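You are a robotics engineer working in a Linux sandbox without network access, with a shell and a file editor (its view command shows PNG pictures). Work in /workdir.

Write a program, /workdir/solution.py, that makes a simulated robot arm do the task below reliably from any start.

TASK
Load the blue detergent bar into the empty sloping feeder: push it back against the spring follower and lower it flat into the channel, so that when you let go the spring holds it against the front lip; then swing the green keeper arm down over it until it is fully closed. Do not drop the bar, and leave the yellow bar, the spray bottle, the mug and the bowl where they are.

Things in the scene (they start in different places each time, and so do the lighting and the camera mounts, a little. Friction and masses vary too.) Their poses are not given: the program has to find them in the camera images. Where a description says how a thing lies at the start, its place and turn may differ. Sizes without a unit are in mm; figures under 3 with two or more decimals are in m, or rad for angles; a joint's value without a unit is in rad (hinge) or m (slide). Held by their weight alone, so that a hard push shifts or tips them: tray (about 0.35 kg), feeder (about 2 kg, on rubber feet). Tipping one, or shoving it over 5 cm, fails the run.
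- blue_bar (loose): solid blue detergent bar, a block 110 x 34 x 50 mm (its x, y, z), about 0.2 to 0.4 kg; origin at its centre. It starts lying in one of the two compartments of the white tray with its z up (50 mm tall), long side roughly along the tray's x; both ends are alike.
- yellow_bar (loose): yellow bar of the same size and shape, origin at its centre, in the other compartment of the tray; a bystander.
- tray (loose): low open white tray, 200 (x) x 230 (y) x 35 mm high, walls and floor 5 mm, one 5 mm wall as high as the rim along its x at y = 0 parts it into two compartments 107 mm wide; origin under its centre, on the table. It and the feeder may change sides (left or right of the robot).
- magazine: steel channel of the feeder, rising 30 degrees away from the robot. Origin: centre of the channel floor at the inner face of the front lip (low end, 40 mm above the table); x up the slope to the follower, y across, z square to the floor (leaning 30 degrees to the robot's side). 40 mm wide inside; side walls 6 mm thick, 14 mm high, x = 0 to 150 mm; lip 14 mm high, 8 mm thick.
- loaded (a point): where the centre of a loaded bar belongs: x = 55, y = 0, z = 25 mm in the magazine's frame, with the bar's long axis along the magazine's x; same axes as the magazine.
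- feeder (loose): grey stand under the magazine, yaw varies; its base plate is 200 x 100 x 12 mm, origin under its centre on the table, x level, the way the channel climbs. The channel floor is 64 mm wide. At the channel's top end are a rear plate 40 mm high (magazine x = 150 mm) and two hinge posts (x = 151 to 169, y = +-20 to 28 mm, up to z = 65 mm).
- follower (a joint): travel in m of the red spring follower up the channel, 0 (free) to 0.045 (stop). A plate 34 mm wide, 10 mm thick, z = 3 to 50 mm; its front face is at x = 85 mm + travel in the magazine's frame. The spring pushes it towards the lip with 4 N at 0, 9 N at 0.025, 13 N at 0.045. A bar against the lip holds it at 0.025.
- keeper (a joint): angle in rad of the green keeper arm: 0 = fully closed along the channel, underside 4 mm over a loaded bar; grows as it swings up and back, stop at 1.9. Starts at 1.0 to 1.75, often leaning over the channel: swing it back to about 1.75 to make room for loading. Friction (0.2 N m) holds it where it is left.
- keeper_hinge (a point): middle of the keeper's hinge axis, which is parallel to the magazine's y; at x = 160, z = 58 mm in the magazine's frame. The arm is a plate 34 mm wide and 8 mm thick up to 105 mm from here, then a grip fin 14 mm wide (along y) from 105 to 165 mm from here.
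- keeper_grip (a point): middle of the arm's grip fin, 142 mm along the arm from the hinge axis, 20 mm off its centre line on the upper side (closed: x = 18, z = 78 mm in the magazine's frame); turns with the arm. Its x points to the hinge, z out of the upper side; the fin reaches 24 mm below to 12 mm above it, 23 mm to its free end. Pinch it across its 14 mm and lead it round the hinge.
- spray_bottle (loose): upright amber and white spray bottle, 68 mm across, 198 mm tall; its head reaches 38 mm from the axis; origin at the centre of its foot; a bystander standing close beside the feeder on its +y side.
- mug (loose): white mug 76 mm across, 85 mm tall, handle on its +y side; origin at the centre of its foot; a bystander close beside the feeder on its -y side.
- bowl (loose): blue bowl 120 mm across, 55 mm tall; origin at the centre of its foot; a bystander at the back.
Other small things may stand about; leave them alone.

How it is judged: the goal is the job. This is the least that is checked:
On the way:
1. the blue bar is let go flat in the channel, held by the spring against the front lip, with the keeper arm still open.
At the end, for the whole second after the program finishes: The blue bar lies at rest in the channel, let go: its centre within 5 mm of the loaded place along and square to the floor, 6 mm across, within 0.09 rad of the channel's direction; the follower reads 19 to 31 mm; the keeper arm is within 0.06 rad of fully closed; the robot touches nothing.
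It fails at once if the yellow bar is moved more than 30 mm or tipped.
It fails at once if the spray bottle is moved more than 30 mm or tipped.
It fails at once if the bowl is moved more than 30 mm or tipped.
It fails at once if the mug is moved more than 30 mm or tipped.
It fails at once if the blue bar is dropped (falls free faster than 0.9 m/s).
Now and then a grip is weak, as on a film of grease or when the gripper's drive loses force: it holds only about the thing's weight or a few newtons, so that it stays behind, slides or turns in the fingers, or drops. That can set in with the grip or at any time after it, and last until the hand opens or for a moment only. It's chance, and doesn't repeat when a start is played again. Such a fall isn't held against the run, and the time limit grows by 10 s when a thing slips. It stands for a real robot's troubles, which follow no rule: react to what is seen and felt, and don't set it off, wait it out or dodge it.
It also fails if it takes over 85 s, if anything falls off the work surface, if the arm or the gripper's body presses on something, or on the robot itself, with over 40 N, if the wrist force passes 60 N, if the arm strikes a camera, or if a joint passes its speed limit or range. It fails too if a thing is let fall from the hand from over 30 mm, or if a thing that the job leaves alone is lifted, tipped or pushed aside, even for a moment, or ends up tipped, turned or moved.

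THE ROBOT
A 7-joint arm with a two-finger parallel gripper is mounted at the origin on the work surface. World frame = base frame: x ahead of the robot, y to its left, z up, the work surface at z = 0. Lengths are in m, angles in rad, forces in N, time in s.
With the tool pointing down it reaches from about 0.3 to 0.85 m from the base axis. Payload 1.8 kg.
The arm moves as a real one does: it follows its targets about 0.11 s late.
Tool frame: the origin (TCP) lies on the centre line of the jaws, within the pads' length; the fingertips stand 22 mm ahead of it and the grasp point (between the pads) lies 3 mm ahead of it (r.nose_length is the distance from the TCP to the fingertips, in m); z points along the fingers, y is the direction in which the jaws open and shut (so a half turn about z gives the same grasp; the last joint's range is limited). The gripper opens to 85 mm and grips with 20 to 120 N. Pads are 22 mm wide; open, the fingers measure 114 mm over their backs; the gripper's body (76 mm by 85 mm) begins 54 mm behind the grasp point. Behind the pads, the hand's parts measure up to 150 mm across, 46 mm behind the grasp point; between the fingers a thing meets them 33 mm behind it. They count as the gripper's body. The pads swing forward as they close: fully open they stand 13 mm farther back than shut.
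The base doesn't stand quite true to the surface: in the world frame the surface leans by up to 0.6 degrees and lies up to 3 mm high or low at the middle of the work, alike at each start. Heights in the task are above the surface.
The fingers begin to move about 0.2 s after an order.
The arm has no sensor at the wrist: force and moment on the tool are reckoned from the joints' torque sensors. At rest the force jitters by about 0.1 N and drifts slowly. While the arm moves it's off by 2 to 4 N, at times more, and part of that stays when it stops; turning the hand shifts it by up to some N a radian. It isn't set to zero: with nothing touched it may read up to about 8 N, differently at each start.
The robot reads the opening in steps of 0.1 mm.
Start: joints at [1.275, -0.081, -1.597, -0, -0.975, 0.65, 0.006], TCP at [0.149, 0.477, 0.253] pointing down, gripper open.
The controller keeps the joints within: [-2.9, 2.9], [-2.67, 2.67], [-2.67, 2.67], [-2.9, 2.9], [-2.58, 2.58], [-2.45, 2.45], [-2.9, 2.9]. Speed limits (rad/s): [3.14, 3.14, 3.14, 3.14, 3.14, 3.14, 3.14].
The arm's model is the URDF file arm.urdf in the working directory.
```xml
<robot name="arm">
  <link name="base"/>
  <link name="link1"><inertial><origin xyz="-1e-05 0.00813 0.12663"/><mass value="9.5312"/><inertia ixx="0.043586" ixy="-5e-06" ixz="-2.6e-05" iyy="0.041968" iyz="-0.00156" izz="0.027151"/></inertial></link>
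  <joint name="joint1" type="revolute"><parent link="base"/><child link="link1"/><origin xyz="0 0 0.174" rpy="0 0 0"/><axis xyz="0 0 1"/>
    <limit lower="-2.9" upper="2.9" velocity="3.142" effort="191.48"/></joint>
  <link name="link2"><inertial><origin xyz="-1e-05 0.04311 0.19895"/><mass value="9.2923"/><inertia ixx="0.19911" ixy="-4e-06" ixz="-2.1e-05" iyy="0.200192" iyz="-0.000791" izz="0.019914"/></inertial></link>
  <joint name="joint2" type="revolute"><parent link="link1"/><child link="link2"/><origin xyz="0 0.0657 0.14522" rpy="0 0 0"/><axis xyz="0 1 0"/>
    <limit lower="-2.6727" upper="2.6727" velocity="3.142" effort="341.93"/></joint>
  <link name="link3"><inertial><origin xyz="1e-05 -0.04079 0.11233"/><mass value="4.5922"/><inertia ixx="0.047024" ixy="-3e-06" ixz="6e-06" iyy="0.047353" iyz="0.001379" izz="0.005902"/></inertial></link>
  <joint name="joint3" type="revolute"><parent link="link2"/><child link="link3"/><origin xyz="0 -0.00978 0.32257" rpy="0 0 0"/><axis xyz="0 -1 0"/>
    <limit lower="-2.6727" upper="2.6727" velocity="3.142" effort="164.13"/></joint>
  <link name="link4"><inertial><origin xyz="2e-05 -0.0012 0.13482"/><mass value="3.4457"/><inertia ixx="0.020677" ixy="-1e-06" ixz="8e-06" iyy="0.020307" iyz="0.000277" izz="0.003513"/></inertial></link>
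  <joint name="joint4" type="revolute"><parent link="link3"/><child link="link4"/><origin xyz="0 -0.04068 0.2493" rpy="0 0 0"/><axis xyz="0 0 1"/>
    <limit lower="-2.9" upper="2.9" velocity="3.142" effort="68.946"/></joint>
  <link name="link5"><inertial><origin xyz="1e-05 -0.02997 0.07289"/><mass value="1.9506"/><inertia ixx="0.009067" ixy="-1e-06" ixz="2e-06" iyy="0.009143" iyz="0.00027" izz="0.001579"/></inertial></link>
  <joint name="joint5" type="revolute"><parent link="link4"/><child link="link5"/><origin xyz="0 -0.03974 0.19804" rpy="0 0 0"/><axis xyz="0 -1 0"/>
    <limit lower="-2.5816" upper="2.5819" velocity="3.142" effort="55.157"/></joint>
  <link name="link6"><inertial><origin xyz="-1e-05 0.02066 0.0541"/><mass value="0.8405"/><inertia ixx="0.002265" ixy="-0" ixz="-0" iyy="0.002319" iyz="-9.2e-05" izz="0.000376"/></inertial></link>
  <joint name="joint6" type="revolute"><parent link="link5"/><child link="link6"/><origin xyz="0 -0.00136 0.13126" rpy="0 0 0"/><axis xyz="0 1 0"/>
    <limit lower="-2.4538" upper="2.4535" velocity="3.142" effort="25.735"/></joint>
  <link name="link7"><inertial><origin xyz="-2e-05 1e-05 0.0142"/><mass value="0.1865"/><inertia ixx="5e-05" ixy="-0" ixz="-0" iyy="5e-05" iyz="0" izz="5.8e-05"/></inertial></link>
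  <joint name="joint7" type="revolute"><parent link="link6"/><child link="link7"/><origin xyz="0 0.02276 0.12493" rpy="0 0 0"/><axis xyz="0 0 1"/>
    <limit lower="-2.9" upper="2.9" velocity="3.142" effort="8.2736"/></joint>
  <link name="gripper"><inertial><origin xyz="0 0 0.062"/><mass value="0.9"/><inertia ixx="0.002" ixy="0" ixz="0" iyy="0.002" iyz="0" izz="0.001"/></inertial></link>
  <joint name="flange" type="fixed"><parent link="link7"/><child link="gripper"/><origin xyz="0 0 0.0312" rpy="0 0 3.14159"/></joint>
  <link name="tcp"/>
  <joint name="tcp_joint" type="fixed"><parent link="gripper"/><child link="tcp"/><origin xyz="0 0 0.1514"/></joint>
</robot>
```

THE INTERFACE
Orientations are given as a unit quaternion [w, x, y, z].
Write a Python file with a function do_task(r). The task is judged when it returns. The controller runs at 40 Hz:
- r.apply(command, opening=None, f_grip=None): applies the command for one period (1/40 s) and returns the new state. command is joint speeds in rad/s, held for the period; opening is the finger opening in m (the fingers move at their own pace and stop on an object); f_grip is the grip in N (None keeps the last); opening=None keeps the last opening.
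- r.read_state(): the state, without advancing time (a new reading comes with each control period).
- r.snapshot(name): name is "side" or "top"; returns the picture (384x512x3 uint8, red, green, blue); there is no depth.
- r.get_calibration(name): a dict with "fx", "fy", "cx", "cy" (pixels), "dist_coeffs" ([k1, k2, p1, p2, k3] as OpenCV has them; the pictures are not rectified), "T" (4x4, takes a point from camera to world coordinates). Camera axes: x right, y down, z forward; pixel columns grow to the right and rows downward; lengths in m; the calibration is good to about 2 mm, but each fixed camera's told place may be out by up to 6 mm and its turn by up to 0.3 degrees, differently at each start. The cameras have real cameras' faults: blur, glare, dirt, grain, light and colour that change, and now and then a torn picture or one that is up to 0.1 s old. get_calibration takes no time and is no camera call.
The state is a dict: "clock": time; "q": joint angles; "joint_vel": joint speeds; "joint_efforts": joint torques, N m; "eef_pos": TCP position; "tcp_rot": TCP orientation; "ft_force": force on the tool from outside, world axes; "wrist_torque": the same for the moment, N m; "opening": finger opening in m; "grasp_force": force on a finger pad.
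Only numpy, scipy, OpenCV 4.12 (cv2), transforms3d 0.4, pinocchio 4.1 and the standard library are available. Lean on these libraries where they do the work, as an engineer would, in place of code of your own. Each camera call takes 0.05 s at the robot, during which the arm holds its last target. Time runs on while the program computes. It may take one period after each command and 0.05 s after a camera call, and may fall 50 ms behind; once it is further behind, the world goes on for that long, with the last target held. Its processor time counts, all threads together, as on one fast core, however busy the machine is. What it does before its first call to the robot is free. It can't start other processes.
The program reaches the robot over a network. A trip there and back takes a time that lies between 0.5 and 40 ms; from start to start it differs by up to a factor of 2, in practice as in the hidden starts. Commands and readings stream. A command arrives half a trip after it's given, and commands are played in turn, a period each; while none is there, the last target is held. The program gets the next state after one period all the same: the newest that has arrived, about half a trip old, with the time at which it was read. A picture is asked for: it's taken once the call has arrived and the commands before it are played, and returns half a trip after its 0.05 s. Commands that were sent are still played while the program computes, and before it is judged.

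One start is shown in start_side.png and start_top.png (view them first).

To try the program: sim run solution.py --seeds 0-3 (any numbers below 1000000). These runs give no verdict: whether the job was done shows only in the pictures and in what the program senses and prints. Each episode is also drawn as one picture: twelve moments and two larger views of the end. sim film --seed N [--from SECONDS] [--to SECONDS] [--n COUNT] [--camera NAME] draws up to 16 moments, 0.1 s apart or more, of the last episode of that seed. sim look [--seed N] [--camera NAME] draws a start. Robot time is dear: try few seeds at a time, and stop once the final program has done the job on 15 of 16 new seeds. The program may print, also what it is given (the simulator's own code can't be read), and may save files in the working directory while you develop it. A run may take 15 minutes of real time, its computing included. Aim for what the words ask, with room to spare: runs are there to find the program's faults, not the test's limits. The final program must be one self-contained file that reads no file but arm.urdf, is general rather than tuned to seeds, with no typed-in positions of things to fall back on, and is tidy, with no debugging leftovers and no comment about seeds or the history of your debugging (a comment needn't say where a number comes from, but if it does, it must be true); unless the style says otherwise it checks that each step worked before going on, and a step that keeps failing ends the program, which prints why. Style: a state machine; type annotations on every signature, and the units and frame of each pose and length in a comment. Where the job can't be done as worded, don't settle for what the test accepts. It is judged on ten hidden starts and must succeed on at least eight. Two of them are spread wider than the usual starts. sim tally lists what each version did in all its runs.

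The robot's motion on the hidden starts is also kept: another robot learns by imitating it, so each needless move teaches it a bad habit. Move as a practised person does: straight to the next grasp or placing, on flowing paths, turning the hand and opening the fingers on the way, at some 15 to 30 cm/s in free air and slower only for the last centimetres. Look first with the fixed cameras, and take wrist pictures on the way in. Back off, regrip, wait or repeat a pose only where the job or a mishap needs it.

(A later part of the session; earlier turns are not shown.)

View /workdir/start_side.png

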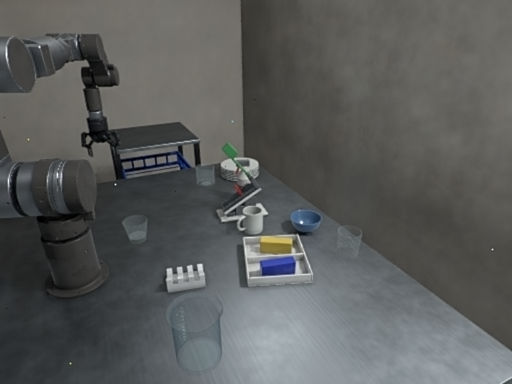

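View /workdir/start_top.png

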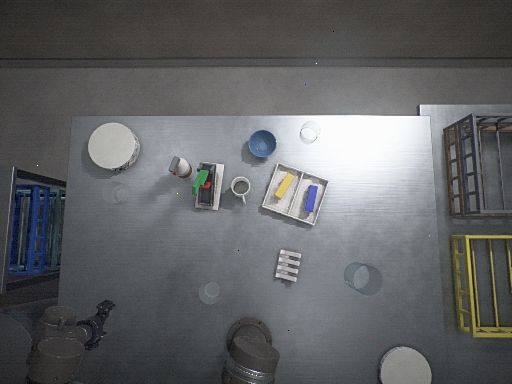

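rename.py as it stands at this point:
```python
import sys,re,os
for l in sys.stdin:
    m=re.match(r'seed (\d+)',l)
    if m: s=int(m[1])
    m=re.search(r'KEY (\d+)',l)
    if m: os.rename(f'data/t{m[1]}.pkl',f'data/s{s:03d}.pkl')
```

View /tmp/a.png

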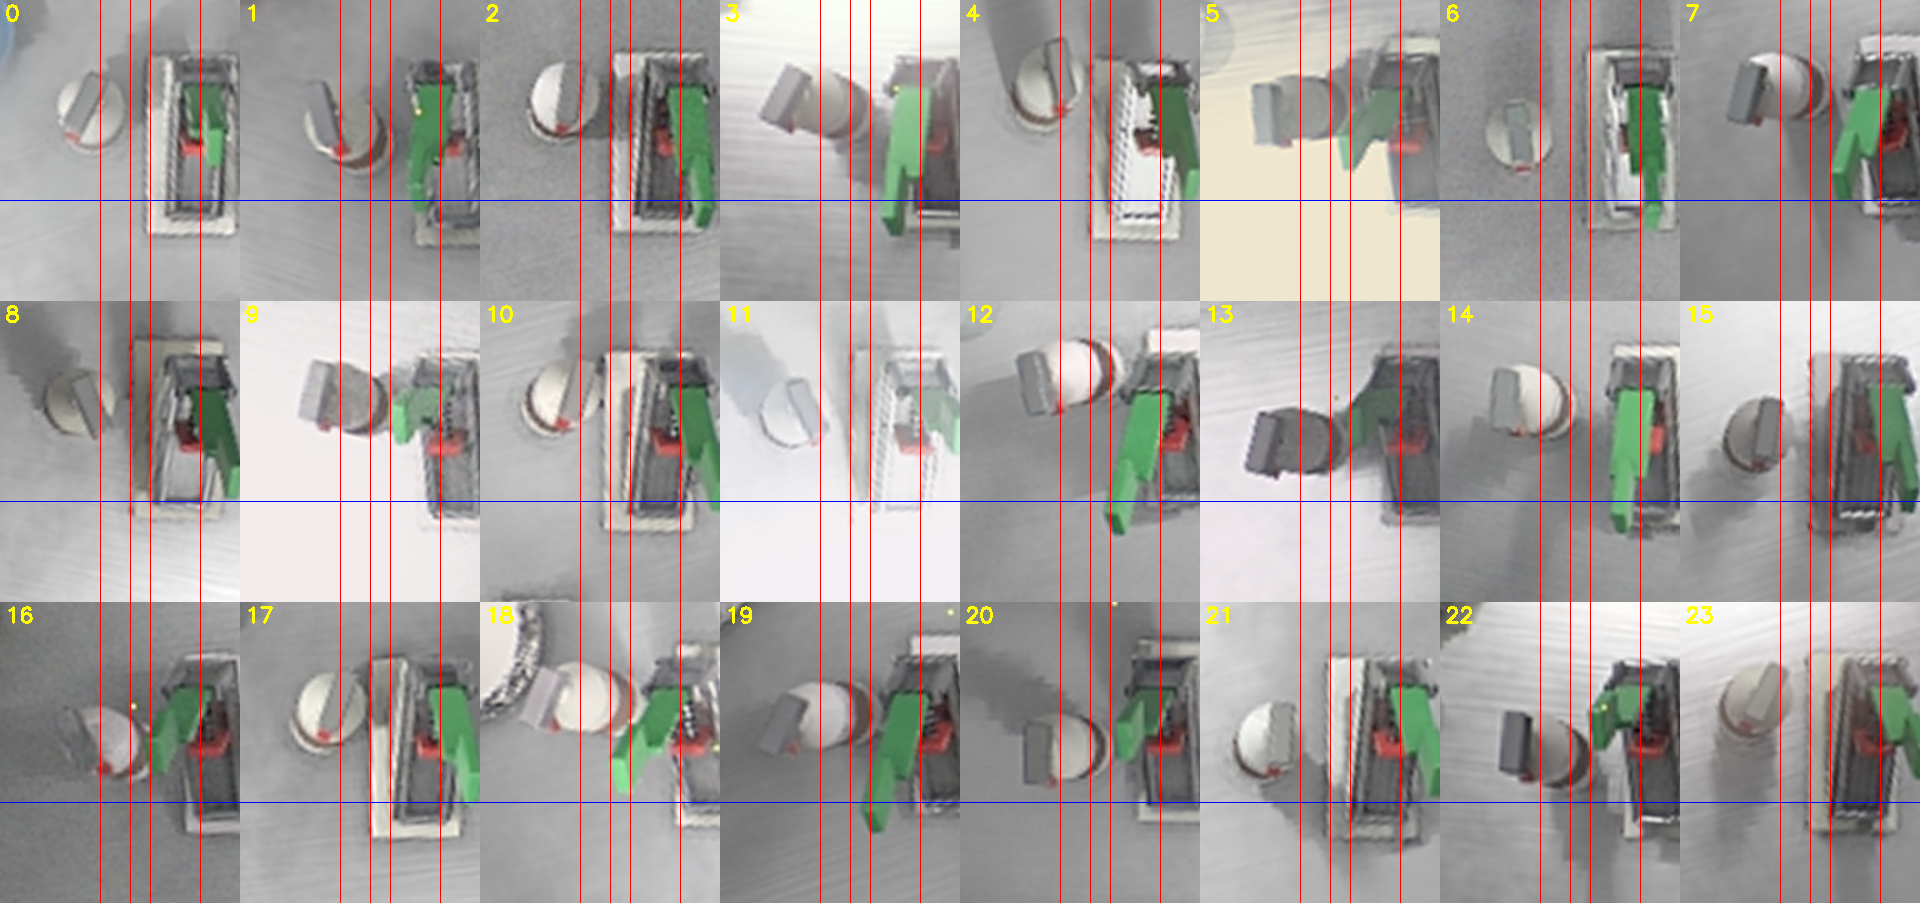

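```bash
cd /workdir; cat > p1.py <<'E'
"""Load the blue bar into the spring feeder and close the keeper arm over it.

Units: m, rad, N, s; picture positions in pixels. A pose is a 4x4 matrix, in the world frame
unless its comment names another. "Hand" is the tool frame moved to the grasp point.
"""
from __future__ import annotations

import math
from collections import deque
from dataclasses import dataclass
from enum import Enum, auto
from typing import Any, Callable, Iterator, NamedTuple, Sequence

import cv2
import numpy as np
import pinocchio as pin
from scipy.ndimage import convolve1d
from scipy.spatial.transform import Rotation

Array = np.ndarray
Vector = Sequence[float] | Array
cv2.setNumThreads(0)


def pose(place: Vector = (0, 0, 0), turn: Vector = (0, 0, 0)) -> Array:
    """Pose from a place (m) and a rotation vector (rad), both in the parent frame."""
    matrix = np.eye(4)
    matrix[:3, :3] = pin.exp3(np.array(turn, float))
    matrix[:3, 3] = place
    return matrix


def inverse(frame: Array) -> Array:
    """Pose of the parent frame in `frame`."""
    return np.linalg.inv(frame)


# ---------------------------------------------------------------- shapes

SLOPE = math.radians(30)                    # rad, rise of the channel
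SURFACE_LEAN = pose(turn=(-0.008, 0, 0))    # work surface in the world frame, measured in pictures
LIP_HEIGHT = 0.040                          # m, magazine origin above the surface
HINGE = (0.160, 0.0, 0.058)                 # m, magazine frame
FIN_GRIP = (-0.142, 0.0, 0.020)             # m, keeper frame (at the hinge, arm along -x)
BAR_HALF = np.array([0.055, 0.017, 0.025])  # m, bar frame
LOADED = np.array([0.055, 0.0, 0.025])      # m, centre of a loaded bar, magazine frame
FOLLOWER_FACE = 0.085                       # m, magazine x of the free follower's face
FLANGE_RADIUS = 0.093                       # m, rim of the robot's foot, measured in pictures
FLANGE_HEIGHT = 0.002                       # m, world z of that rim
GREY, GREEN, RED, BLUE = range(4)


class Box(NamedTuple):
    frame: Array    # pose the corners are given in
    low: Vector     # m, least corner in `frame`
    high: Vector    # m, greatest corner in `frame`
    layer: int = 0  # higher layers are drawn over lower ones
    paint: int = GREY


class Feeder(NamedTuple):
    x: float        # m, world: the point of the surface under the magazine's origin
    y: float
    z: float
    yaw: float      # rad, about the surface's normal
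    keeper: float   # rad, 0 = closed
    travel: float   # m, of the follower along magazine x

    def stand(self) -> Array:
        """Pose on the surface under the magazine's origin, x level, the way the channel climbs."""
        return pose(self[:3]) @ SURFACE_LEAN @ pose(turn=(0, 0, self.yaw))

    def magazine(self) -> Array:
        """Pose of the magazine."""
        return self.stand() @ pose((0, 0, LIP_HEIGHT), (0, -SLOPE, 0))

    def arm(self, angle: float) -> Array:
        """Pose of the keeper frame with the keeper at `angle` (rad)."""
        return self.magazine() @ pose(HINGE, (0, angle, 0))

    def boxes(self) -> list[Box]:
        """The feeder's shape; sizes (m) that the task leaves out were measured in pictures."""
        stand, channel, arm = self.stand(), self.magazine(), self.arm(self.keeper)
        face = FOLLOWER_FACE + self.travel
        parts = [Box(stand, (-0.025, -0.050, 0.003), (0.175, 0.050, 0.011))]
        for x in (-0.006, 0.039, 0.084):
            parts.append(Box(stand, (x, -0.035, 0.011),
                             (x + 0.045, 0.035, 0.029 + x * math.tan(SLOPE)), 1))
        for side in (-1, 1):
            wall, post = 0.023 * side, 0.024 * side
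            parts.append(Box(channel, (-0.008, wall - 0.003, 0), (0.150, wall + 0.003, 0.014), 3))
            parts.append(Box(channel, (0.151, post - 0.004, 0), (0.169, post + 0.004, 0.065), 3))
        return parts + [
            Box(channel, (-0.009, -0.032, -0.011), (0.168, 0.032, 0), 2),               # floor
            Box(channel, (-0.008, -0.020, 0), (0, 0.020, 0.014), 3),                    # lip
            Box(channel, (face, -0.017, 0.003), (face + 0.010, 0.017, 0.050), 3, RED),  # follower
            Box(channel, (face + 0.010, -0.011, 0.014), (0.150, 0.011, 0.036), 3),      # spring
            Box(channel, (0.150, -0.020, 0), (0.159, 0.020, 0.040), 3),                 # rear plate
            Box(arm, (-0.105, -0.017, -0.004), (-0.006, 0.017, 0.004), 4, GREEN),       # arm
            Box(arm, (-0.165, -0.007, -0.004), (-0.105, 0.007, 0.032), 5, GREEN)]       # fin


def bar_boxes(bar: Array) -> list[Box]:
    """The shape of a bar at the pose `bar`."""
    return [Box(bar, -BAR_HALF, BAR_HALF, 0, BLUE)]


def hand_boxes(hand: Array, opening: float) -> list[Box]:
    """A generous outline of the gripper and wrist at the pose `hand`, open by `opening` (m)."""
    gap = opening / 2
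    return [Box(hand, (-0.013, gap, -0.030), (0.013, gap + 0.016, 0.020)),
            Box(hand, (-0.013, -gap - 0.016, -0.030), (0.013, -gap, 0.020)),
            Box(hand, (-0.020, -gap - 0.035, -0.060), (0.020, gap + 0.035, -0.025)),
            Box(hand, (-0.020, -0.072, -0.110), (0.020, 0.072, -0.050)),
            Box(hand, (-0.043, -0.046, -0.260), (0.043, 0.046, -0.054)),
            Box(hand, (-0.055, -0.090, -0.400), (0.055, 0.090, -0.250))]


# ---------------------------------------------------------------- seeing

CORNERS = np.array([[i & 1, i >> 1 & 1, i >> 2] for i in range(8)], bool)
FACES = np.array([[0, 4, 6, 2], [1, 3, 7, 5], [0, 1, 5, 4], [2, 6, 7, 3], [0, 2, 3, 1], [4, 5, 7, 6]])
OPPONENT = np.array([[1 / 3, 1 / 3, 1 / 3], [-0.5, 1, -0.5], [-0.8, 0, 0.8]], np.float32)
SUBPIXELS = 4       # drawing steps per pixel
MOUNT_ERROR = 0.6   # pixels, what is left of a camera's mounting error after `Camera.align`


def corners_of(boxes: Sequence[Box]) -> Array:
    """World places (m) of the boxes' corners, shape (boxes, 8, 3)."""
    frames = np.array([box.frame for box in boxes])
    local = np.where(CORNERS, np.array([box.high for box in boxes])[:, None],
                     np.array([box.low for box in boxes])[:, None])
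    return local @ frames[:, :3, :3].transpose(0, 2, 1) + frames[:, None, :3, 3]


class Camera:
    """A fixed camera and its latest picture."""

    def __init__(self, name: str, calibration: dict[str, Any]) -> None:
        self.name = name
        self.matrix = np.array([[calibration["fx"], 0, calibration["cx"]],
                                [0, calibration["fy"], calibration["cy"]], [0, 0, 1]])
        self.distortion = np.array(calibration["dist_coeffs"], float)
        self.frame = np.array(calibration["T"], float)  # pose of the camera
        self.eye = self.frame[:3, 3]                    # m, world
        world = inverse(self.frame)
        self.extrinsics = pin.log3(world[:3, :3]), world[:3, 3].copy()
        self.picture = np.zeros((0, 0, 3), np.float32)  # brightness, green-magenta, blue-red
        self.tints = self.picture                       # how green, red and blue each pixel is

    def develop(self, shots: Sequence[Array]) -> None:
        """Merge shots of a still scene into one picture without tears, flicker or colour cast."""
        stack = [shot.astype(np.float32) * (100 / (shot[::4, ::4].mean() + 1)) for shot in shots]
        first, second, third = stack
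        merged = np.maximum(np.minimum(first, second), np.minimum(np.maximum(first, second), third))
        merged = (2 * merged + np.clip((first + second + third) / 3, merged - 8, merged + 8) * 3) / 5
        grey = np.median(merged[100:300:4, 100:400:4].reshape(-1, 3), axis=0) + 1
        self.picture = cv2.transform(merged, OPPONENT * (grey.mean() / grey))
        bright, green, blue = cv2.split(cv2.GaussianBlur(self.picture, (0, 0), 0.6))
        tints = (green - 0.45 * np.abs(blue), np.minimum(-green, -0.7 * blue), np.minimum(-green, 0.7 * blue))
        self.tints = cv2.merge([np.maximum(tint * 150 / (0.5 * bright + 35) - 4, 0) for tint in tints])

    def project(self, points: Vector) -> Array:
        """Pixels, shape (n, 2), of world places (m)."""
        points = np.ascontiguousarray(points, float).reshape(-1, 3)
        return cv2.projectPoints(points, *self.extrinsics, self.matrix, self.distortion)[0].reshape(-1, 2)

    def ray(self, pixel: Vector) -> Array:
        """World direction in which a pixel looks."""
        flat = cv2.undistortPoints(np.array([[pixel]], float), self.matrix, self.distortion).ravel()
        direction = self.frame[:3, :3] @ (*flat, 1)
        return direction / np.linalg.norm(direction)

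    def at_height(self, pixel: Vector, height: float) -> Array:
        """World place (m) seen at a pixel, given its world z (m)."""
        direction = self.ray(pixel)
        return self.eye + direction * (height - self.eye[2]) / direction[2]

    def align(self) -> None:
        """Take out the mounting error, by the rim of the robot's own foot on the camera's side."""
        half_arc = 1.55 if self.name == "top" else 1.85
        angles = math.atan2(self.eye[1], self.eye[0]) + np.linspace(-half_arc, half_arc, 60)
        rim = self.project(np.c_[FLANGE_RADIUS * np.cos(angles), FLANGE_RADIUS * np.sin(angles),
                                 np.full_like(angles, FLANGE_HEIGHT)])
        normal = np.gradient(rim, axis=0)[:, ::-1] * (1, -1)
        normal *= 0.6 / np.linalg.norm(normal, axis=1, keepdims=True)
        span = np.linspace(-4, 4, 41)
        shifts = np.stack(np.meshgrid(span, span), axis=-1).reshape(-1, 1, 2)
        bright = cv2.GaussianBlur(self.picture[..., 0], (0, 0), 0.6)
        outer, inner = (cv2.remap(bright, (rim + shifts + side * normal).astype(np.float32), None,
                                  cv2.INTER_CUBIC) for side in (1, -1))
        edge = np.abs(cv2.blur(outer - inner, (5, 1)))
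        score = (edge / (edge.max(axis=0) + 3)).mean(axis=1)
        if score.max() > 0.45:
            self.matrix[:2, 2] += shifts[score.argmax(), 0]

    def blobs(self, paint: int) -> list[Array]:
        """Pixels, shape (n, 2), of each patch of that paint, the strongest patch first."""
        tint = cv2.GaussianBlur(self.tints[..., paint - 1], (0, 0), 0.8)
        count, labels, stats, _ = cv2.connectedComponentsWithStats((tint > 12).astype(np.uint8))
        found = []
        for label in np.flatnonzero(stats[1:, cv2.CC_STAT_AREA] >= 20) + 1:
            rows, columns = np.nonzero(labels == label)
            strength = tint[rows, columns]
            core = strength > 0.35 * np.percentile(strength, 90)
            found.append((strength.sum(), np.c_[columns, rows][core].astype(float)))
        return [pixels for _, pixels in sorted(found, key=lambda item: -item[0])]


class Patch:
    """The part of one picture around a model, for comparing it with drawings of the model.

    With `by_tint` the painted parts are matched to the tints. Otherwise every face gets the colour
    that suits the picture best, in front of a background continued from around the model.
    """

    def __init__(self, camera: Camera, boxes: Sequence[Box], hiders: Sequence[Box],
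                 blur: float, by_tint: bool) -> None:
        self.camera, self.by_tint = camera, by_tint
        source = camera.tints if by_tint else camera.picture
        size = np.array(source.shape[1::-1])
        pixels, margin = camera.project(corners_of(boxes)), 4 + 3 * blur
        self.origin = np.clip(pixels.min(axis=0) - margin, 0, size - 8).astype(int)
        end = np.clip(pixels.max(axis=0) + margin, self.origin + 8, size).astype(int)
        self.sharp = source[self.origin[1]:end[1], self.origin[0]:end[0]]
        self.seen = cv2.GaussianBlur(self.sharp, (0, 0), blur).reshape(-1, 3)
        self.spread = math.hypot(blur, 0.7 if by_tint else 0.5)  # pixels, with the camera's own blur
        self.rows, self.columns = self.sharp.shape[:2]
        self.cell = (np.arange(self.rows * SUBPIXELS)[:, None] // SUBPIXELS * self.columns
                     + np.arange(self.columns * SUBPIXELS) // SUBPIXELS)
        self.order = sorted(range(len(boxes)), key=lambda i: self._depth_rank(boxes[i]))
        hidden = np.zeros((self.rows, self.columns), np.uint8)
        for box in hiders:
            outline = np.round(camera.project(corners_of([box])) - self.origin).astype(np.int32)
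            cv2.fillConvexPoly(hidden, cv2.convexHull(outline), 1)
        self.clear = 1 - hidden.astype(np.float32)
        self.trust = cv2.GaussianBlur(self.clear, (0, 0), blur).ravel() ** 4

    def _depth_rank(self, box: Box) -> tuple[int, float, float]:
        """Sort key that puts a box before those that hide it."""
        eye = (inverse(box.frame) @ (*self.camera.eye, 1))[:3]
        gap = np.abs(np.clip(eye, box.low, box.high) - eye)
        return box.layer, -round(gap[1], 4), -gap[0]

    def draw(self, boxes: Sequence[Box], shift: Array) -> Array:
        """Finely drawn map of which face (or paint) shows where, moved by `shift` (pixels)."""
        pixels = (self.camera.project(corners_of(boxes)) + shift - self.origin + 0.5) * SUBPIXELS - 0.5
        quads = pixels.reshape(-1, 8, 2)[:, FACES]
        one, other = quads[:, :, 2] - quads[:, :, 0], quads[:, :, 3] - quads[:, :, 1]
        facing = one[..., 0] * other[..., 1] < one[..., 1] * other[..., 0]
        quads = np.round(quads * 16).astype(np.int32, order="C")
        labels = np.zeros(self.cell.shape, np.uint8)
        for i in self.order:
            for face in np.flatnonzero(facing[i]):
                label = boxes[i].paint if self.by_tint else int(1 + 6 * i + face)
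                cv2.fillConvexPoly(labels, quads[i, face], label, cv2.LINE_8, 4)
        return labels

    def match(self, labels: Array, brightness_weight: float) -> Array:
        """Choose the colours for a drawing; return the weighted differences from the picture."""
        used = np.union1d(np.flatnonzero(np.bincount(labels.ravel())), (0, 1))
        index = np.searchsorted(used, np.arange(256))
        cover = np.bincount((self.cell * len(used) + index[labels]).ravel(), minlength=len(self.seen) * len(used))
        cover = cover.reshape(self.rows, self.columns, -1).astype(np.float32) / SUBPIXELS ** 2
        outside = cv2.erode((cover[..., 0] > 0.99) * self.clear, np.ones((3, 3)))
        around = np.dstack([self.sharp * outside[..., None], outside])
        around = (cv2.GaussianBlur(around, (0, 0), 1.5) + 1e-3 * cv2.blur(around, (21, 21))
                  + 1e-6 * around.mean(axis=(0, 1)))
        self.background = around[..., :3] / (around[..., 3:] + 1e-12) * (not self.by_tint)
        cover = cv2.GaussianBlur(cover, (0, 0), self.spread).reshape(len(self.seen), -1)
        wanted, cover = self.seen - cover[:, :1] * self.background.reshape(-1, 3), cover[:, 1:]
        on_model = cover.sum(axis=1) > 0.005
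        channels = np.array([1 if self.by_tint else brightness_weight, 1, 1], np.float32)
        usual, weight, noise = self.seen.mean(axis=0), self.trust, np.full(3, 12.0)
        for _ in range(2):
            weighted = cover * weight[:, None]
            colours = np.linalg.solve(weighted.T @ cover + 0.02 * np.eye(cover.shape[1]),
                                      weighted.T @ wanted + 0.02 * usual)
            misfit = wanted - cover @ colours
            if not self.by_tint and on_model.any():
                noise = np.maximum(1.48 * np.median(np.abs(misfit[on_model]), axis=0), (2, 1, 1))
            weight = (self.trust / (1 + ((misfit * channels / noise) ** 2).sum(axis=1) / 6)).astype(np.float32)
        self.palette = np.tile(np.float32([*usual, 1]), (256, 1))
        self.palette[0], self.palette[used[1:], :3] = 0, colours
        self.scale = np.sqrt(weight)[:, None] * channels / noise / (2 * math.sqrt(math.pi) * self.spread)
        self.cover = cover * np.sqrt(weight)[:, None]
        return (misfit * self.scale).ravel()

    def change(self, after: Array, before: Array) -> Array:
        """Weighted difference of two drawings, less what other colours could make up for."""
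        size = self.columns, self.rows
        one, other = (cv2.resize(np.take(self.palette, labels, axis=0), size, interpolation=cv2.INTER_AREA)
                      for labels in (after, before))
        step = cv2.GaussianBlur(one - other, (0, 0), self.spread)
        step = (step[..., :3] - step[..., 3:] * self.background).reshape(-1, 3) * self.scale
        gram = self.cover.T @ self.cover + 0.02 * np.eye(self.cover.shape[1])
        return (step - self.cover @ np.linalg.solve(gram, self.cover.T @ step)).ravel()


class Stage(NamedTuple):
    blur: float               # pixels
    rounds: int
    brightness_weight: float  # 0: match the tints only


def fit(cameras: Sequence[Camera], shape: Callable[[Array], list[Box]], guess: Vector, doubt: Vector,
        steps: Vector, stages: Sequence[Stage], hiders: Sequence[Box] = (),
        mount_error: float = 0.05) -> tuple[Array, Array]:
    """Gauss-Newton fit of a model to both pictures; returns its values and each picture's shift (pixels).

    The first three values are the model's world place (m), and `steps` are the trial steps for the
    others. `doubt` is how far each value may be from the guess; 0 keeps it fixed.
    """
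    count = len(guess)
    prior = np.r_[guess, np.zeros(2 * len(cameras))]
    stiffness = np.diag(np.maximum(np.r_[doubt, np.full(2 * len(cameras), mount_error)], 1e-6) ** -2)
    values = prior.copy()
    for blur, rounds, brightness_weight in stages:
        patches = [Patch(camera, shape(values[:count]), hiders, blur, brightness_weight == 0) for camera in cameras]
        for _ in range(rounds):
            model, boxes = values[:count], shape(values[:count])
            trials = [(i, 2 * step, shape(model + step * np.eye(count)[i]), shape(model - step * np.eye(count)[i]))
                      for i, step in enumerate(np.multiply(steps, max(1.0, blur)), 3) if doubt[i] > 0]
            hessian, gradient = stiffness.copy(), stiffness @ (prior - values)
            for k, patch in enumerate(patches):
                own = slice(count + 2 * k, count + 2 * k + 2)
                shift = values[own]
                misfit = patch.match(patch.draw(boxes, shift), brightness_weight)
                jacobian = np.zeros((len(misfit), len(values)))
                jacobian[:, own] = np.transpose([patch.change(patch.draw(boxes, shift + half), patch.draw(
                    boxes, shift - half)) for half in 0.5 * np.eye(2)])
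                centre = corners_of(boxes).mean(axis=(0, 1))
                flow = (patch.camera.project(centre + 1e-3 * np.eye(3)) - patch.camera.project(centre)) / 1e-3
                jacobian[:, :3] = jacobian[:, own] @ flow.T
                for i, width, after, before in trials:
                    jacobian[:, i] = patch.change(patch.draw(after, shift), patch.draw(before, shift)) / width
                hessian += jacobian.T @ jacobian
                gradient += jacobian.T @ misfit
            values += 1.3 * np.linalg.solve(hessian, gradient)
    return values[:count], values[count:].reshape(-1, 2)


def agreement(camera: Camera, boxes: Sequence[Box], paint: int, hiders: Sequence[Box] = ()) -> float:
    """Overlap, 0 to 1, of the model's parts of that paint with the tint in the picture."""
    patch = Patch(camera, boxes, hiders, 0.6, True)
    drawn = (patch.draw(boxes, np.zeros(2)) == paint).astype(np.float32)
    drawn = cv2.resize(drawn, (patch.columns, patch.rows), interpolation=cv2.INTER_AREA)
    drawn = cv2.GaussianBlur(drawn, (0, 0), patch.spread).ravel() * patch.trust
    seen = patch.seen[:, paint - 1] * patch.trust
    seen = np.minimum(seen, 0.7 * seen.max())
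    return float(drawn @ seen / (np.linalg.norm(drawn) * np.linalg.norm(seen) + 1e-6))


def within_reach(place: Array) -> bool:
    """Whether a world place (m) lies over the part of the surface in front of the arm."""
    return place[0] > 0.05 and 0.2 < math.hypot(*place[:2]) < 0.92 and -0.02 < place[2] < 0.4


def cross_rays(cameras: Sequence[Camera], pixels: Sequence[Array]) -> tuple[Array, float]:
    """World place (m) seen at one pixel of each camera, and by how much (m) the rays miss it."""
    across = [np.eye(3) - np.outer(ray, ray) for ray in map(Camera.ray, cameras, pixels)]
    place = np.linalg.solve(sum(across), sum(a @ camera.eye for a, camera in zip(across, cameras)))
    return place, max(float(np.linalg.norm(a @ (place - camera.eye))) for a, camera in zip(across, cameras))


def sighting(cameras: Sequence[Camera], paint: int) -> tuple[Array, Array | None] | None:
    """The top camera's patch of that paint, and its world place (m) if the side camera sees it too."""
    top, side = cameras
    for patch in top.blobs(paint):
        centre = patch.mean(axis=0)
        if within_reach(top.at_height(centre, 0.1)):
            crossings = (cross_rays(cameras, (centre, other.mean(axis=0))) for other in side.blobs(paint))
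            return patch, next((place for place, miss in crossings if miss < 0.025 and within_reach(place)), None)
    return None


def feeder_shape(values: Array) -> list[Box]:
    """The feeder's shape for values in the order of `Feeder`."""
    return Feeder(*values).boxes()


FEEDER_STEPS = (0.02, 0.02, 0.002)  # trial steps of yaw (rad), keeper (rad) and travel (m)


def find_feeder(cameras: Sequence[Camera]) -> Feeder | None:
    """Find the empty feeder, and shift the two cameras so that they agree about it."""
    seen = sighting(cameras, GREEN)
    if seen is None or seen[1] is None:
        return None
    centre = seen[1]
    middle = (-0.098, 0, 0.008, 1)  # m, middle of what shows of the arm, keeper frame
    model = Feeder(0, 0, 0, 0, 0, 0)
    angle = min(np.linspace(0.8, 1.65, 18), key=lambda a: abs((model.arm(a) @ middle)[2] - centre[2]))
    x, y = centre[:2] - (model.arm(angle) @ middle)[:2]
    height = (SURFACE_LEAN @ (x, y, 0, 1))[2]
    doubt = (1, 1, 0.002, 1, 1, 0)
    values, _ = fit(cameras, feeder_shape, (x, y, height, 0, angle, 0), doubt, FEEDER_STEPS,
                    (Stage(2, 4, 0), Stage(1, 3, 0)), mount_error=MOUNT_ERROR)
    values[2] = height
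    values, shifts = fit(cameras, feeder_shape, values, doubt, FEEDER_STEPS,
                         (Stage(1.2, 4, 0.5), Stage(0.6, 5, 1)), mount_error=MOUNT_ERROR)
    for camera, shift in zip(cameras, shifts):
        camera.matrix[:2, 2] += shift
    return Feeder(*values)


def fit_bar(cameras: Sequence[Camera], guess: Array, doubt: Vector, hiders: Sequence[Box] = ()) -> Array:
    """Pose of the blue bar near the pose `guess`; `doubt` is for its world place (m) and own axes (rad)."""
    def placed(values: Array) -> Array:
        return pose(values[:3] - guess[:3, 3]) @ guess @ pose(turn=values[3:])

    values, _ = fit(cameras, lambda v: bar_boxes(placed(v)), (*guess[:3, 3], 0, 0, 0), doubt, (0.06, 0.03, 0.03),
                    (Stage(2, 3, 0), Stage(1, 2, 0), Stage(0.7, 4, 0.4)), hiders)
    return placed(values)
E
cat > t5.py <<'E'
import pickle,time
from p1 import *
np.set_printoptions(suppress=True,linewidth=220)
O=[]
for s in range(24):
    d=pickle.load(open(f'data/s{s:03d}.pkl','rb')); t=time.time(); cams=[Camera(n,d['cal'][n]) for n in('top','side')]
    for c in cams: c.develop(d['im'][c.name][:3]); c.align()
    m=[c.matrix[:2,2].copy() for c in cams]
    t1=time.time();f=find_feeder(cams);t2=time.time()
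    sh=np.concatenate([c.matrix[:2,2]-a for c,a in zip(cams,m)])
    px,pl=sighting(cams,BLUE); P=np.array([cams[0].at_height(p,.05) for p in px]); c=P.mean(0); ax=np.linalg.svd(P-c,full_matrices=False)[2][0]; c[2]=.03
    b=fit_bar(cams,pose(c,(0,0,math.atan(ax[1]/ax[0]))),(1,1,.02,0,0,1));t3=time.time()
    o=[f.z+.008*f.y,b[2,3]-.03+.008*b[1,3],*sh];O.append(o)
    print(s,np.round(f,3),np.round(o,4),np.round([agreement(c,f.boxes(),GREEN) for c in cams]+[agreement(c,bar_boxes(b),BLUE) for c in cams],2),np.round(b[:3,3]-c,3),pl is None,np.round(np.diff([t,t1,t2,t3]),2))
print(np.mean(O,0),np.std(O,0))
E
OMP_NUM_THREADS=1 python t5.py
```

```text
0 [ 0.487 -0.134  0.001 -0.339  1.525  0.   ] [-0.0003  0.0122 -0.0741 -0.0338 -0.0026  0.1256] [0.97 0.96 0.96 0.91] [-0.002 -0.002  0.011] False [0.06 0.33 0.04]
1 [ 0.537  0.23  -0.002  0.308  1.124  0.   ] [-0.     -0.0028  0.1034 -0.3156 -0.3476  0.0353] [0.97 0.94 0.98 0.94] [-0.     0.    -0.002] False [0.03 0.26 0.04]
2 [ 0.435 -0.222  0.003 -0.285  1.09   0.   ] [ 0.0014  0.0084  0.4503 -0.3152 -0.3507 -0.3291] [0.98 0.95 0.96 0.93] [-0.001  0.     0.005] False [0.03 0.34 0.04]
3 [ 0.468  0.271 -0.003  0.065  1.016  0.   ] [-0.0006  0.0026  0.185  -0.8775 -0.9139  0.3377] [0.97 0.9  0.96 0.98] [-0.001  0.001  0.004] False [0.04 0.25 0.04]
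4 [ 0.48  -0.294  0.001 -0.287  1.267  0.   ] [-0.001   0.0057 -0.1839 -0.2181 -0.0989  0.3113] [0.95 0.98 0.94 0.95] [-0.002 -0.001  0.004] False [0.03 0.36 0.04]
5 [ 0.389  0.308 -0.001 -0.15   1.659  0.   ] [ 0.0016  0.0024  0.2973 -0.1138 -0.2707 -0.6406] [0.95 0.93 0.95 0.96] [0.003 0.    0.005] False [0.04 0.26 0.04]
6 [ 0.487 -0.122  0.002 -0.081  1.112  0.   ] [ 0.0006  0.019   0.4523 -0.7953 -0.7568 -0.1339] [0.98 0.98 0.91 0.9 ] [-0.002 -0.005  0.016] False [0.04 0.28 0.04]
7 [ 0.378  0.246 -0.001 -0.207  1.464  0.   ] [ 0.0012 -0.002   0.223  -0.0352 -0.154  -0.4721] [0.97 0.94 0.96 0.97] [-0.    -0.001  0.001] False [0.04 0.25 0.05]
8 [ 0.431 -0.225  0.003  0.208  1.463  0.   ] [ 0.0012  0.0092  0.3115  0.0834 -0.0394 -0.4178] [0.96 0.97 0.98 0.89] [ 0.001 -0.002  0.008] False [0.03 0.36 0.04]
9 [ 0.418  0.218 -0.002  0.212  1.706  0.   ] [-0.     -0.0004  0.0628 -0.1964 -0.2133 -0.0207] [0.93 0.96 0.99 0.97] [ 0.002 -0.     0.   ] False [0.04 0.28 0.04]
10 [ 0.429 -0.324  0.003 -0.25   1.266  0.   ] [-0.      0.0095 -0.0415  0.0558  0.0459  0.0126] [0.98 0.97 0.93 0.96] [-0.003 -0.002  0.007] False [0.03 0.38 0.04]
11 [ 0.38  -0.247  0.004 -0.323  1.65   0.   ] [ 0.0015  0.0121  0.4462 -0.3738 -0.3742 -0.3272] [0.9  0.97 0.93 0.93] [-0.002 -0.002  0.009] False [0.04 0.39 0.04]
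12 [ 0.34   0.338 -0.001 -0.232  1.297  0.   ] [ 0.0016  0.0006  0.3641 -0.2707 -0.4638 -0.6905] [0.98 0.97 0.95 0.98] [0.001 0.001 0.003] False [0.04 0.26 0.05]
13 [ 0.491  0.235 -0.002 -0.16   1.725  0.   ] [-0.0004  0.0009 -0.1634  0.1721  0.2359  0.2231] [0.88 0.9  0.98 0.96] [0.001 0.    0.003] False [0.04 0.28 0.05]
14 [0.402 0.143 0.    0.252 1.107 0.   ] [ 0.0013 -0.0008  0.3715 -0.2897 -0.4279 -0.5583] [0.97 0.96 0.95 0.97] [0.001 0.    0.001] False [0.04 0.27 0.04]
15 [ 0.435 -0.258  0.002 -0.319  1.203  0.   ] [ 0.0001  0.0136  0.16   -0.3916 -0.3073  0.0353] [0.94 0.98 0.97 0.95] [ 0.001 -0.002  0.012] False [0.04 0.34 0.04]
16 [ 0.524  0.239 -0.002 -0.112  1.509  0.   ] [ 0.0004 -0.0063 -0.032   0.2718  0.2739 -0.144 ] [0.99 0.95 0.97 0.95] [ 0.003 -0.001 -0.005] False [0.03 0.27 0.05]
17 [ 0.543 -0.246  0.003 -0.095  1.267  0.   ] [ 0.0009  0.0028  0.0567  0.3877  0.252  -0.3446] [0.99 0.95 0.99 0.95] [-0.001 -0.001  0.002] False [0.04 0.35 0.05]
18 [ 0.534  0.343 -0.002 -0.287  1.469  0.   ] [ 0.0008 -0.0032  0.2511 -0.3403 -0.4676 -0.2612] [0.99 0.97 0.98 0.95] [-0.001  0.    -0.003] False [0.04 0.26 0.04]
19 [ 0.44   0.358 -0.001 -0.322  1.27   0.   ] [ 0.0018 -0.0022  0.2481  0.2176  0.129  -0.7967] [0.98 0.97 0.98 0.98] [ 0.001 -0.    -0.001] False [0.04 0.25 0.04]
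20 [0.396 0.214 0.    0.026 1.696 0.   ] [ 0.0021 -0.0016  0.537  -0.4757 -0.709  -0.8812] [0.97 0.94 0.94 0.98] [-0.  0.  0.] False [0.04 0.26 0.04]
21 [ 0.472 -0.276  0.003 -0.294  1.33   0.   ] [ 0.0007  0.0076  0.2754 -0.3127 -0.2848 -0.1209] [0.98 0.96 0.97 0.92] [-0.001 -0.     0.006] False [0.03 0.37 0.04]
22 [ 0.517  0.242 -0.002  0.097  1.604  0.   ] [ 0.0002 -0.0027  0.0872 -0.1792 -0.2168 -0.0511] [0.97 0.9  0.98 0.97] [ 0.001  0.001 -0.001] False [0.03 0.26 0.05]
23 [ 0.429 -0.287  0.004 -0.276  1.477  0.   ] [ 0.0019  0.0196  0.1779  0.7216  0.4209 -0.5709] [0.97 0.98 0.94 0.93] [-0.002 -0.003  0.016] False [0.04 0.39 0.04]
[ 0.0007089   0.0043427   0.19024696 -0.1510278  -0.2100678  -0.23666221] [0.00085032 0.00709285 0.19557674 0.3481999  0.33033211 0.33707603]
```

```bash
cd /workdir; python - <<'E'
s=open('p1.py').read()
a=s.index("        stack = [shot"); b=s.index("        grey = np.median")
s=s[:a]+"""        first, second, third = (shot * np.float32(100 / (shot[::4, ::4].mean() + 1)) for shot in shots)
        merged = np.maximum(np.minimum(first, second), np.minimum(np.maximum(first, second), third))
"""+s[b:]
s=s.replace("Merge shots of","Merge three shots of")
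open('p1.py','w').write(s)
E
cat > p2.py <<'E'


# ---------------------------------------------------------------- moving

PERIOD = 0.025                      # s
GRASP_POINT = pose((0, 0, 0.003))   # the hand in the tool frame
FINGERS_DOWN = pose(turn=(math.pi, 0, 0))  # the hand in a frame that it meets from +z, jaws along y
FAST, SLOW = 0.28, 0.07             # m/s
TURN_RADIUS = 0.22                  # m, a turn of 1 rad takes as long as a move of this length
JOINT_SPEED = 2.2                   # rad/s


class Way(NamedTuple):
    hand: Array                   # pose to go to
    speed: float                  # m/s on the way there
    opening: float | None = None  # m, ordered on setting out for it


def trajectory(start: Array, ways: Sequence[Way], blend: float) -> Iterator[tuple[Array, float | None]]:
    """Hand pose and opening (m) for each period, with corners and speeds blended over `blend` (s)."""
    poses = np.array([start] + [way.hand for way in ways])
    turns = Rotation.from_matrix(start[:3, :3].T @ poses[:, :3, :3]).as_rotvec()
    knots = np.c_[poses[:, :3, 3], turns]
    legs = np.diff(knots, axis=0)
    lengths = np.maximum(np.linalg.norm(legs[:, :3], axis=1), TURN_RADIUS * np.linalg.norm(legs[:, 3:], axis=1))
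    times = np.r_[0, np.cumsum(lengths / [way.speed for way in ways] + 1e-6)]
    clock = np.arange(-blend / 2, times[-1] + blend / 2 + PERIOD, PERIOD)
    window = np.hanning(2 * round(blend / 2 / PERIOD) + 1)
    samples = np.transpose([np.interp(clock, times, column) for column in knots.T])
    samples = convolve1d(samples, window / window.sum(), axis=0, mode="nearest")
    for sample, leg in zip(samples, np.searchsorted(times[1:-1], clock)):
        hand = start @ pose(turn=sample[3:])
        hand[:3, 3] = sample[:3]
        yield hand, ways[leg].opening


class Arm:
    """Moves the hand along Cartesian paths and keeps the latest readings."""

    def __init__(self, robot: Any) -> None:
        self.robot = robot
        self.model = pin.buildModelFromUrdf("arm.urdf")
        self.data = self.model.createData()
        self.tcp = self.model.getFrameId("tcp")
        self.state = robot.read_state()
        self.joints = np.array(self.state["q"])  # rad, where the commands have led
        self.posture = self.joints.copy()        # rad, what the spare joint freedom tends to
        self.target = self.forward(self.joints)  # commanded pose of the hand
        self.forces: deque[Array] = deque([np.array(self.state["ft_force"])], maxlen=8)  # N, world
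        self.bias = self.forces[0]               # N, world

    def forward(self, joints: Array) -> Array:
        """Pose of the hand for joint angles (rad)."""
        pin.framesForwardKinematics(self.model, self.data, joints)
        return self.data.oMf[self.tcp].homogeneous @ GRASP_POINT

    @property
    def hand(self) -> Array:
        """Measured pose of the hand."""
        return self.forward(np.array(self.state["q"]))

    @property
    def opening(self) -> float:
        """Measured finger opening (m)."""
        return self.state["opening"]

    def force(self, frame: Array) -> Array:
        """Force (N) on the hand since `tare`, along the axes of the pose `frame`."""
        return frame[:3, :3].T @ (np.mean(list(self.forces)[-2:], axis=0) - self.bias)

    def tare(self) -> None:
        """Count the present force as none."""
        self.bias = np.mean(list(self.forces)[-4:], axis=0)

    def step(self, hand: Array, opening: float | None = None, grip: float | None = None) -> None:
        """Head for the pose `hand` during one period; `opening` in m, `grip` in N."""
        joints = self.joints.copy()
        drift = 0.004 * (self.posture - joints) * (0, 1, 1, 1, 1, 1, 0)
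        drift *= min(1.0, float(np.linalg.norm(hand[:3, 3] - self.target[:3, 3])) / 0.005)
        for _ in range(3):
            now = self.forward(joints)
            error = np.r_[hand[:3, 3] - now[:3, 3], pin.log3(hand[:3, :3] @ now[:3, :3].T)]
            jacobian = pin.computeFrameJacobian(self.model, self.data, joints, self.tcp, pin.LOCAL_WORLD_ALIGNED)
            solver = jacobian.T @ np.linalg.inv(jacobian @ jacobian.T + 1e-4 * np.eye(6))
            joints += solver @ (error - jacobian @ drift) + drift
            drift = np.zeros(7)
        joints = np.clip(joints, self.model.lowerPositionLimit + 0.05, self.model.upperPositionLimit - 0.05)
        speeds = (joints - self.joints) / PERIOD
        speeds /= max(1.0, np.abs(speeds).max() / JOINT_SPEED)
        self.joints, self.target = self.joints + speeds * PERIOD, hand
        self.state = self.robot.apply(speeds, opening, grip)
        self.forces.append(np.array(self.state["ft_force"]))

    def hold(self, seconds: float, opening: float | None = None, grip: float | None = None) -> None:
        """Keep the target for a time; `opening` in m, `grip` in N."""
        for _ in range(round(seconds / PERIOD)):
            self.step(self.target, opening, grip)

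    def move(self, ways: Sequence[Way], blend: float = 0.5, until: Callable[[], bool] = lambda: False) -> bool:
        """Follow the ways; returns False if `until` cut the move short."""
        for hand, opening in trajectory(self.target, ways, blend):
            self.step(hand, opening)
            if until():
                return False
        return True
E
cat > p3.py <<'E'


def do_task(r):
    arm=Arm(r); cams=[Camera(n,r.get_calibration(n)) for n in('top','side')]
    def mark(*a): r.mark(*a)
    def look():
        sh=[[r.snapshot(c.name) for c in cams] for _ in range(3)]
        for c,s in zip(cams,zip(*sh)): c.develop(s)
    look()
    for c in cams: c.align()
    f=find_feeder(cams); M=f.magazine()
    px,pl=sighting(cams,BLUE); P=np.array([cams[0].at_height(p,.05) for p in px]); c=P.mean(0); ax=np.linalg.svd(P-c,full_matrices=False)[2][0]; c[2]=.03-.008*c[1]
    bar=fit_bar(cams[:1],pose(c,(0,0,math.atan(ax[1]/ax[0]))),(1,1,0,0,0,1))
    mark('survey',f,bar)
    arm.hold(.1); arm.joints=np.array(arm.state['q']); arm.target=arm.hand
    def fin(a,tilt):
        h=f.stand()@pose(turn=(0,-tilt,0))@FINGERS_DOWN; h[:3,3]=(f.arm(a)@(*FIN_GRIP,1))[:3]; return h
    back=lambda h,d:h@pose((0,0,-d))
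    up=lambda h,d:pose((0,0,d))@h
    t0=min(.6,1.75-f.keeper)
    g=fin(f.keeper,t0)
    arm.move([Way(back(g,.08),FAST,.045),Way(back(g,.02),.2),Way(g,.1)]); mark('atfin')
    arm.hold(.3)
    for o in np.arange(.045,.008,-.0005): arm.step(arm.target,o,20)
    arm.hold(.5); mark('pinched')
    arm.move([Way(fin(a,t),.1) for a,t in zip(np.linspace(f.keeper,1.75,12)[1:],np.linspace(t0,0,12)[1:])],.3); mark('opened')
    arm.hold(.4); arm.hold(.5,.045); mark('released')
    f=f._replace(keeper=1.75)
    g=bar@pose((0,0,.017))@FINGERS_DOWN
    a=back(arm.target,.055); b=up(g,.22)
    arm.move([Way(a,.2),Way(up(b,.04),FAST,.056),Way(up(g,.04),FAST),Way(g,SLOW)]); mark('atbar')
    arm.hold(.2); arm.hold(.9,.02,90); mark('gripped')
    held=inverse(g)@bar
    at=lambda x,z,y=0:M@pose((x,y,z))@inverse(held)
    arm.move([Way(up(g,.03),.15),Way(up(g,.24),FAST),Way(at(.01,.26),FAST),Way(at(.01,.065),FAST)]); mark('hover')
    arm.hold(.3); look()
    hb=hand_boxes(arm.hand,arm.opening)
    b2=fit_bar(cams,arm.hand@held,(1,1,1,0,1,0),hb)
    v,_=fit(cams,feeder_shape,f,(.01,.01,.01,.05,.3,0),FEEDER_STEPS,(Stage(1,2,.5),Stage(.6,4,1)),hb+bar_boxes(b2))
    mark('look',b2,Feeder(*v),arm.hand,arm.target)
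    np.set_printoptions(suppress=True,precision=4)
    print('f',np.array(f),v); print('inhand',inverse(arm.hand)@b2); print('track',(inverse(arm.target)@arm.hand)[:3])
    held=inverse(arm.target)@b2
    arm.move([Way(at(.022,.046),.1),Way(at(.061,.046),.05)],.3); mark('pushed'); arm.hold(.3); arm.tare()
    arm.move([Way(at(.061,.021),.025)],.2,lambda:arm.force(M)[2]>14); mark('lowered')
    arm.hold(.3)
    arm.move([Way(M@pose((-.006,0,0))@inverse(M)@arm.target,.02)],.2); arm.hold(.3); mark('lip')
    arm.hold(.6,.046); mark('letgo')
    g=fin(1.75,0)
    arm.move([Way(back(arm.target,.06),.2),Way(at(.06,.23),FAST),Way(back(g,.04),.2),Way(g,.1)]); mark('atfin')
    arm.hold(.3);look()
    for o in np.arange(.045,.008,-.0005): arm.step(arm.target,o,20)
    arm.hold(.5); mark('pinched')
    arm.move([Way(fin(a,t),.12) for a,t in zip(np.linspace(1.75,0,30)[1:],np.linspace(0,.55,30)[1:])],.3); mark('closed')
    arm.hold(.4); arm.hold(.5,.04); mark('released')
    arm.move([Way(back(arm.target,.1),.2)]); arm.hold(.2); look()
E
cat > logw.py <<'E'


_task=do_task
def do_task(r):
    import pickle, builtins
    L=dict(S=[],C=[],I=[],M=[],cal={n:r.get_calibration(n) for n in('top','side')})
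    class W:
        def __getattr__(s,k): return getattr(r,k)
        def apply(s,c,opening=None,f_grip=None):
            st=r.apply(c,opening,f_grip); L['S'].append(st); L['C'].append((np.array(c),opening,f_grip)); return st
        def snapshot(s,n):
            im=r.snapshot(n); L['I'].append((len(L['S']),n,im)); return im
        def mark(s,*a): L['M'].append((len(L['S']),)+tuple(np.array(x) if not isinstance(x,str) else x for x in a))
    w=W()
    if 'Loader' in globals():
        for nm in [n for n in vars(Loader) if n.upper() in State.__members__]:
            def wrap(fn,nm):
                def g(self):
                    w.mark(nm); out=fn(self)
                    w.mark('/',self.feeder,self.bar,self.arm.hand,self.arm.target)
                    np.set_printoptions(suppress=True,precision=1,linewidth=200)
                    b=inverse(self.feeder.magazine())@self.bar
                    print(f'{r.read_state()["clock"]:5.1f} {nm}>{out.name} k={self.feeder.keeper:.2f} bar',b[:3,3]*1000,np.round(pin.log3(b[:3,:3])*57.3,1),*NOTE); NOTE.clear()
                    return out
                return g
            setattr(Loader,nm,wrap(getattr(Loader,nm),nm))
    try: _task(w)
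    finally:
        k='%d'%(abs(L['cal']['top']['T'][0,3])*1e8); pickle.dump(L,open(f'log/t{k}.pkl','wb')); print('KEY',k)
NOTE=[]
E
mkdir -p log; cat > go.sh <<'E'
#!/bin/bash
cat p1.py p2.py p3.py > solution.py; cat solution.py logw.py > dev.py
sim run dev.py --seeds $1 > last.txt; python rename.py < last.txt; grep -v KEY last.txt
E
chmod +x go.sh; sed -i "s#data/#log/#g" rename.py; ./go.sh 1-2
```

```text
seed 1: ran (33.33 s, 0.4 s of it while the program computed)
  peaks (forces smoothed over 0.04 s; joint_speed as a share of its limit): {'wrist_N': 50.54, 'joint_speed': 0.43}
  printed:
    f [ 0.5373  0.23   -0.0019  0.3085  1.75    0.    ] [ 0.5382  0.2303 -0.0028  0.3195  1.7077  0.    ]
    inhand [[ 1.      0.      0.0063 -0.0048]
     [ 0.     -1.      0.      0.0002]
     [ 0.0063 -0.     -1.      0.0287]
     [ 0.      0.      0.      1.    ]]
    track [[ 0.9998 -0.0007  0.0194  0.0131]
     [ 0.0008  1.     -0.0032 -0.0018]
     [-0.0194  0.0033  0.9998 -0.0077]]
seed 2: ran (36.4 s, 0.6 s of it while the program computed)
  peaks (forces smoothed over 0.04 s; joint_speed as a share of its limit): {'wrist_N': 46.26, 'joint_speed': 0.55}
  printed:
    f [ 0.435  -0.222   0.0029 -0.2806  1.75    0.    ] [ 0.435  -0.2225  0.0034 -0.2741  1.6775  0.    ]
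    inhand [[ 0.9956  0.      0.0934 -0.0054]
     [-0.     -1.      0.     -0.0022]
     [ 0.0934 -0.     -0.9956  0.0288]
     [ 0.      0.      0.      1.    ]]
    track [[ 0.9998  0.0032  0.0208  0.0128]
     [-0.0034  1.      0.0077  0.0035]
     [-0.0208 -0.0077  0.9998 -0.0081]]
seed 1 drawn, picture: /workdir/pics/film_29_1.png
seed 2 drawn, picture: /workdir/pics/film_29_2.png
2 run
```

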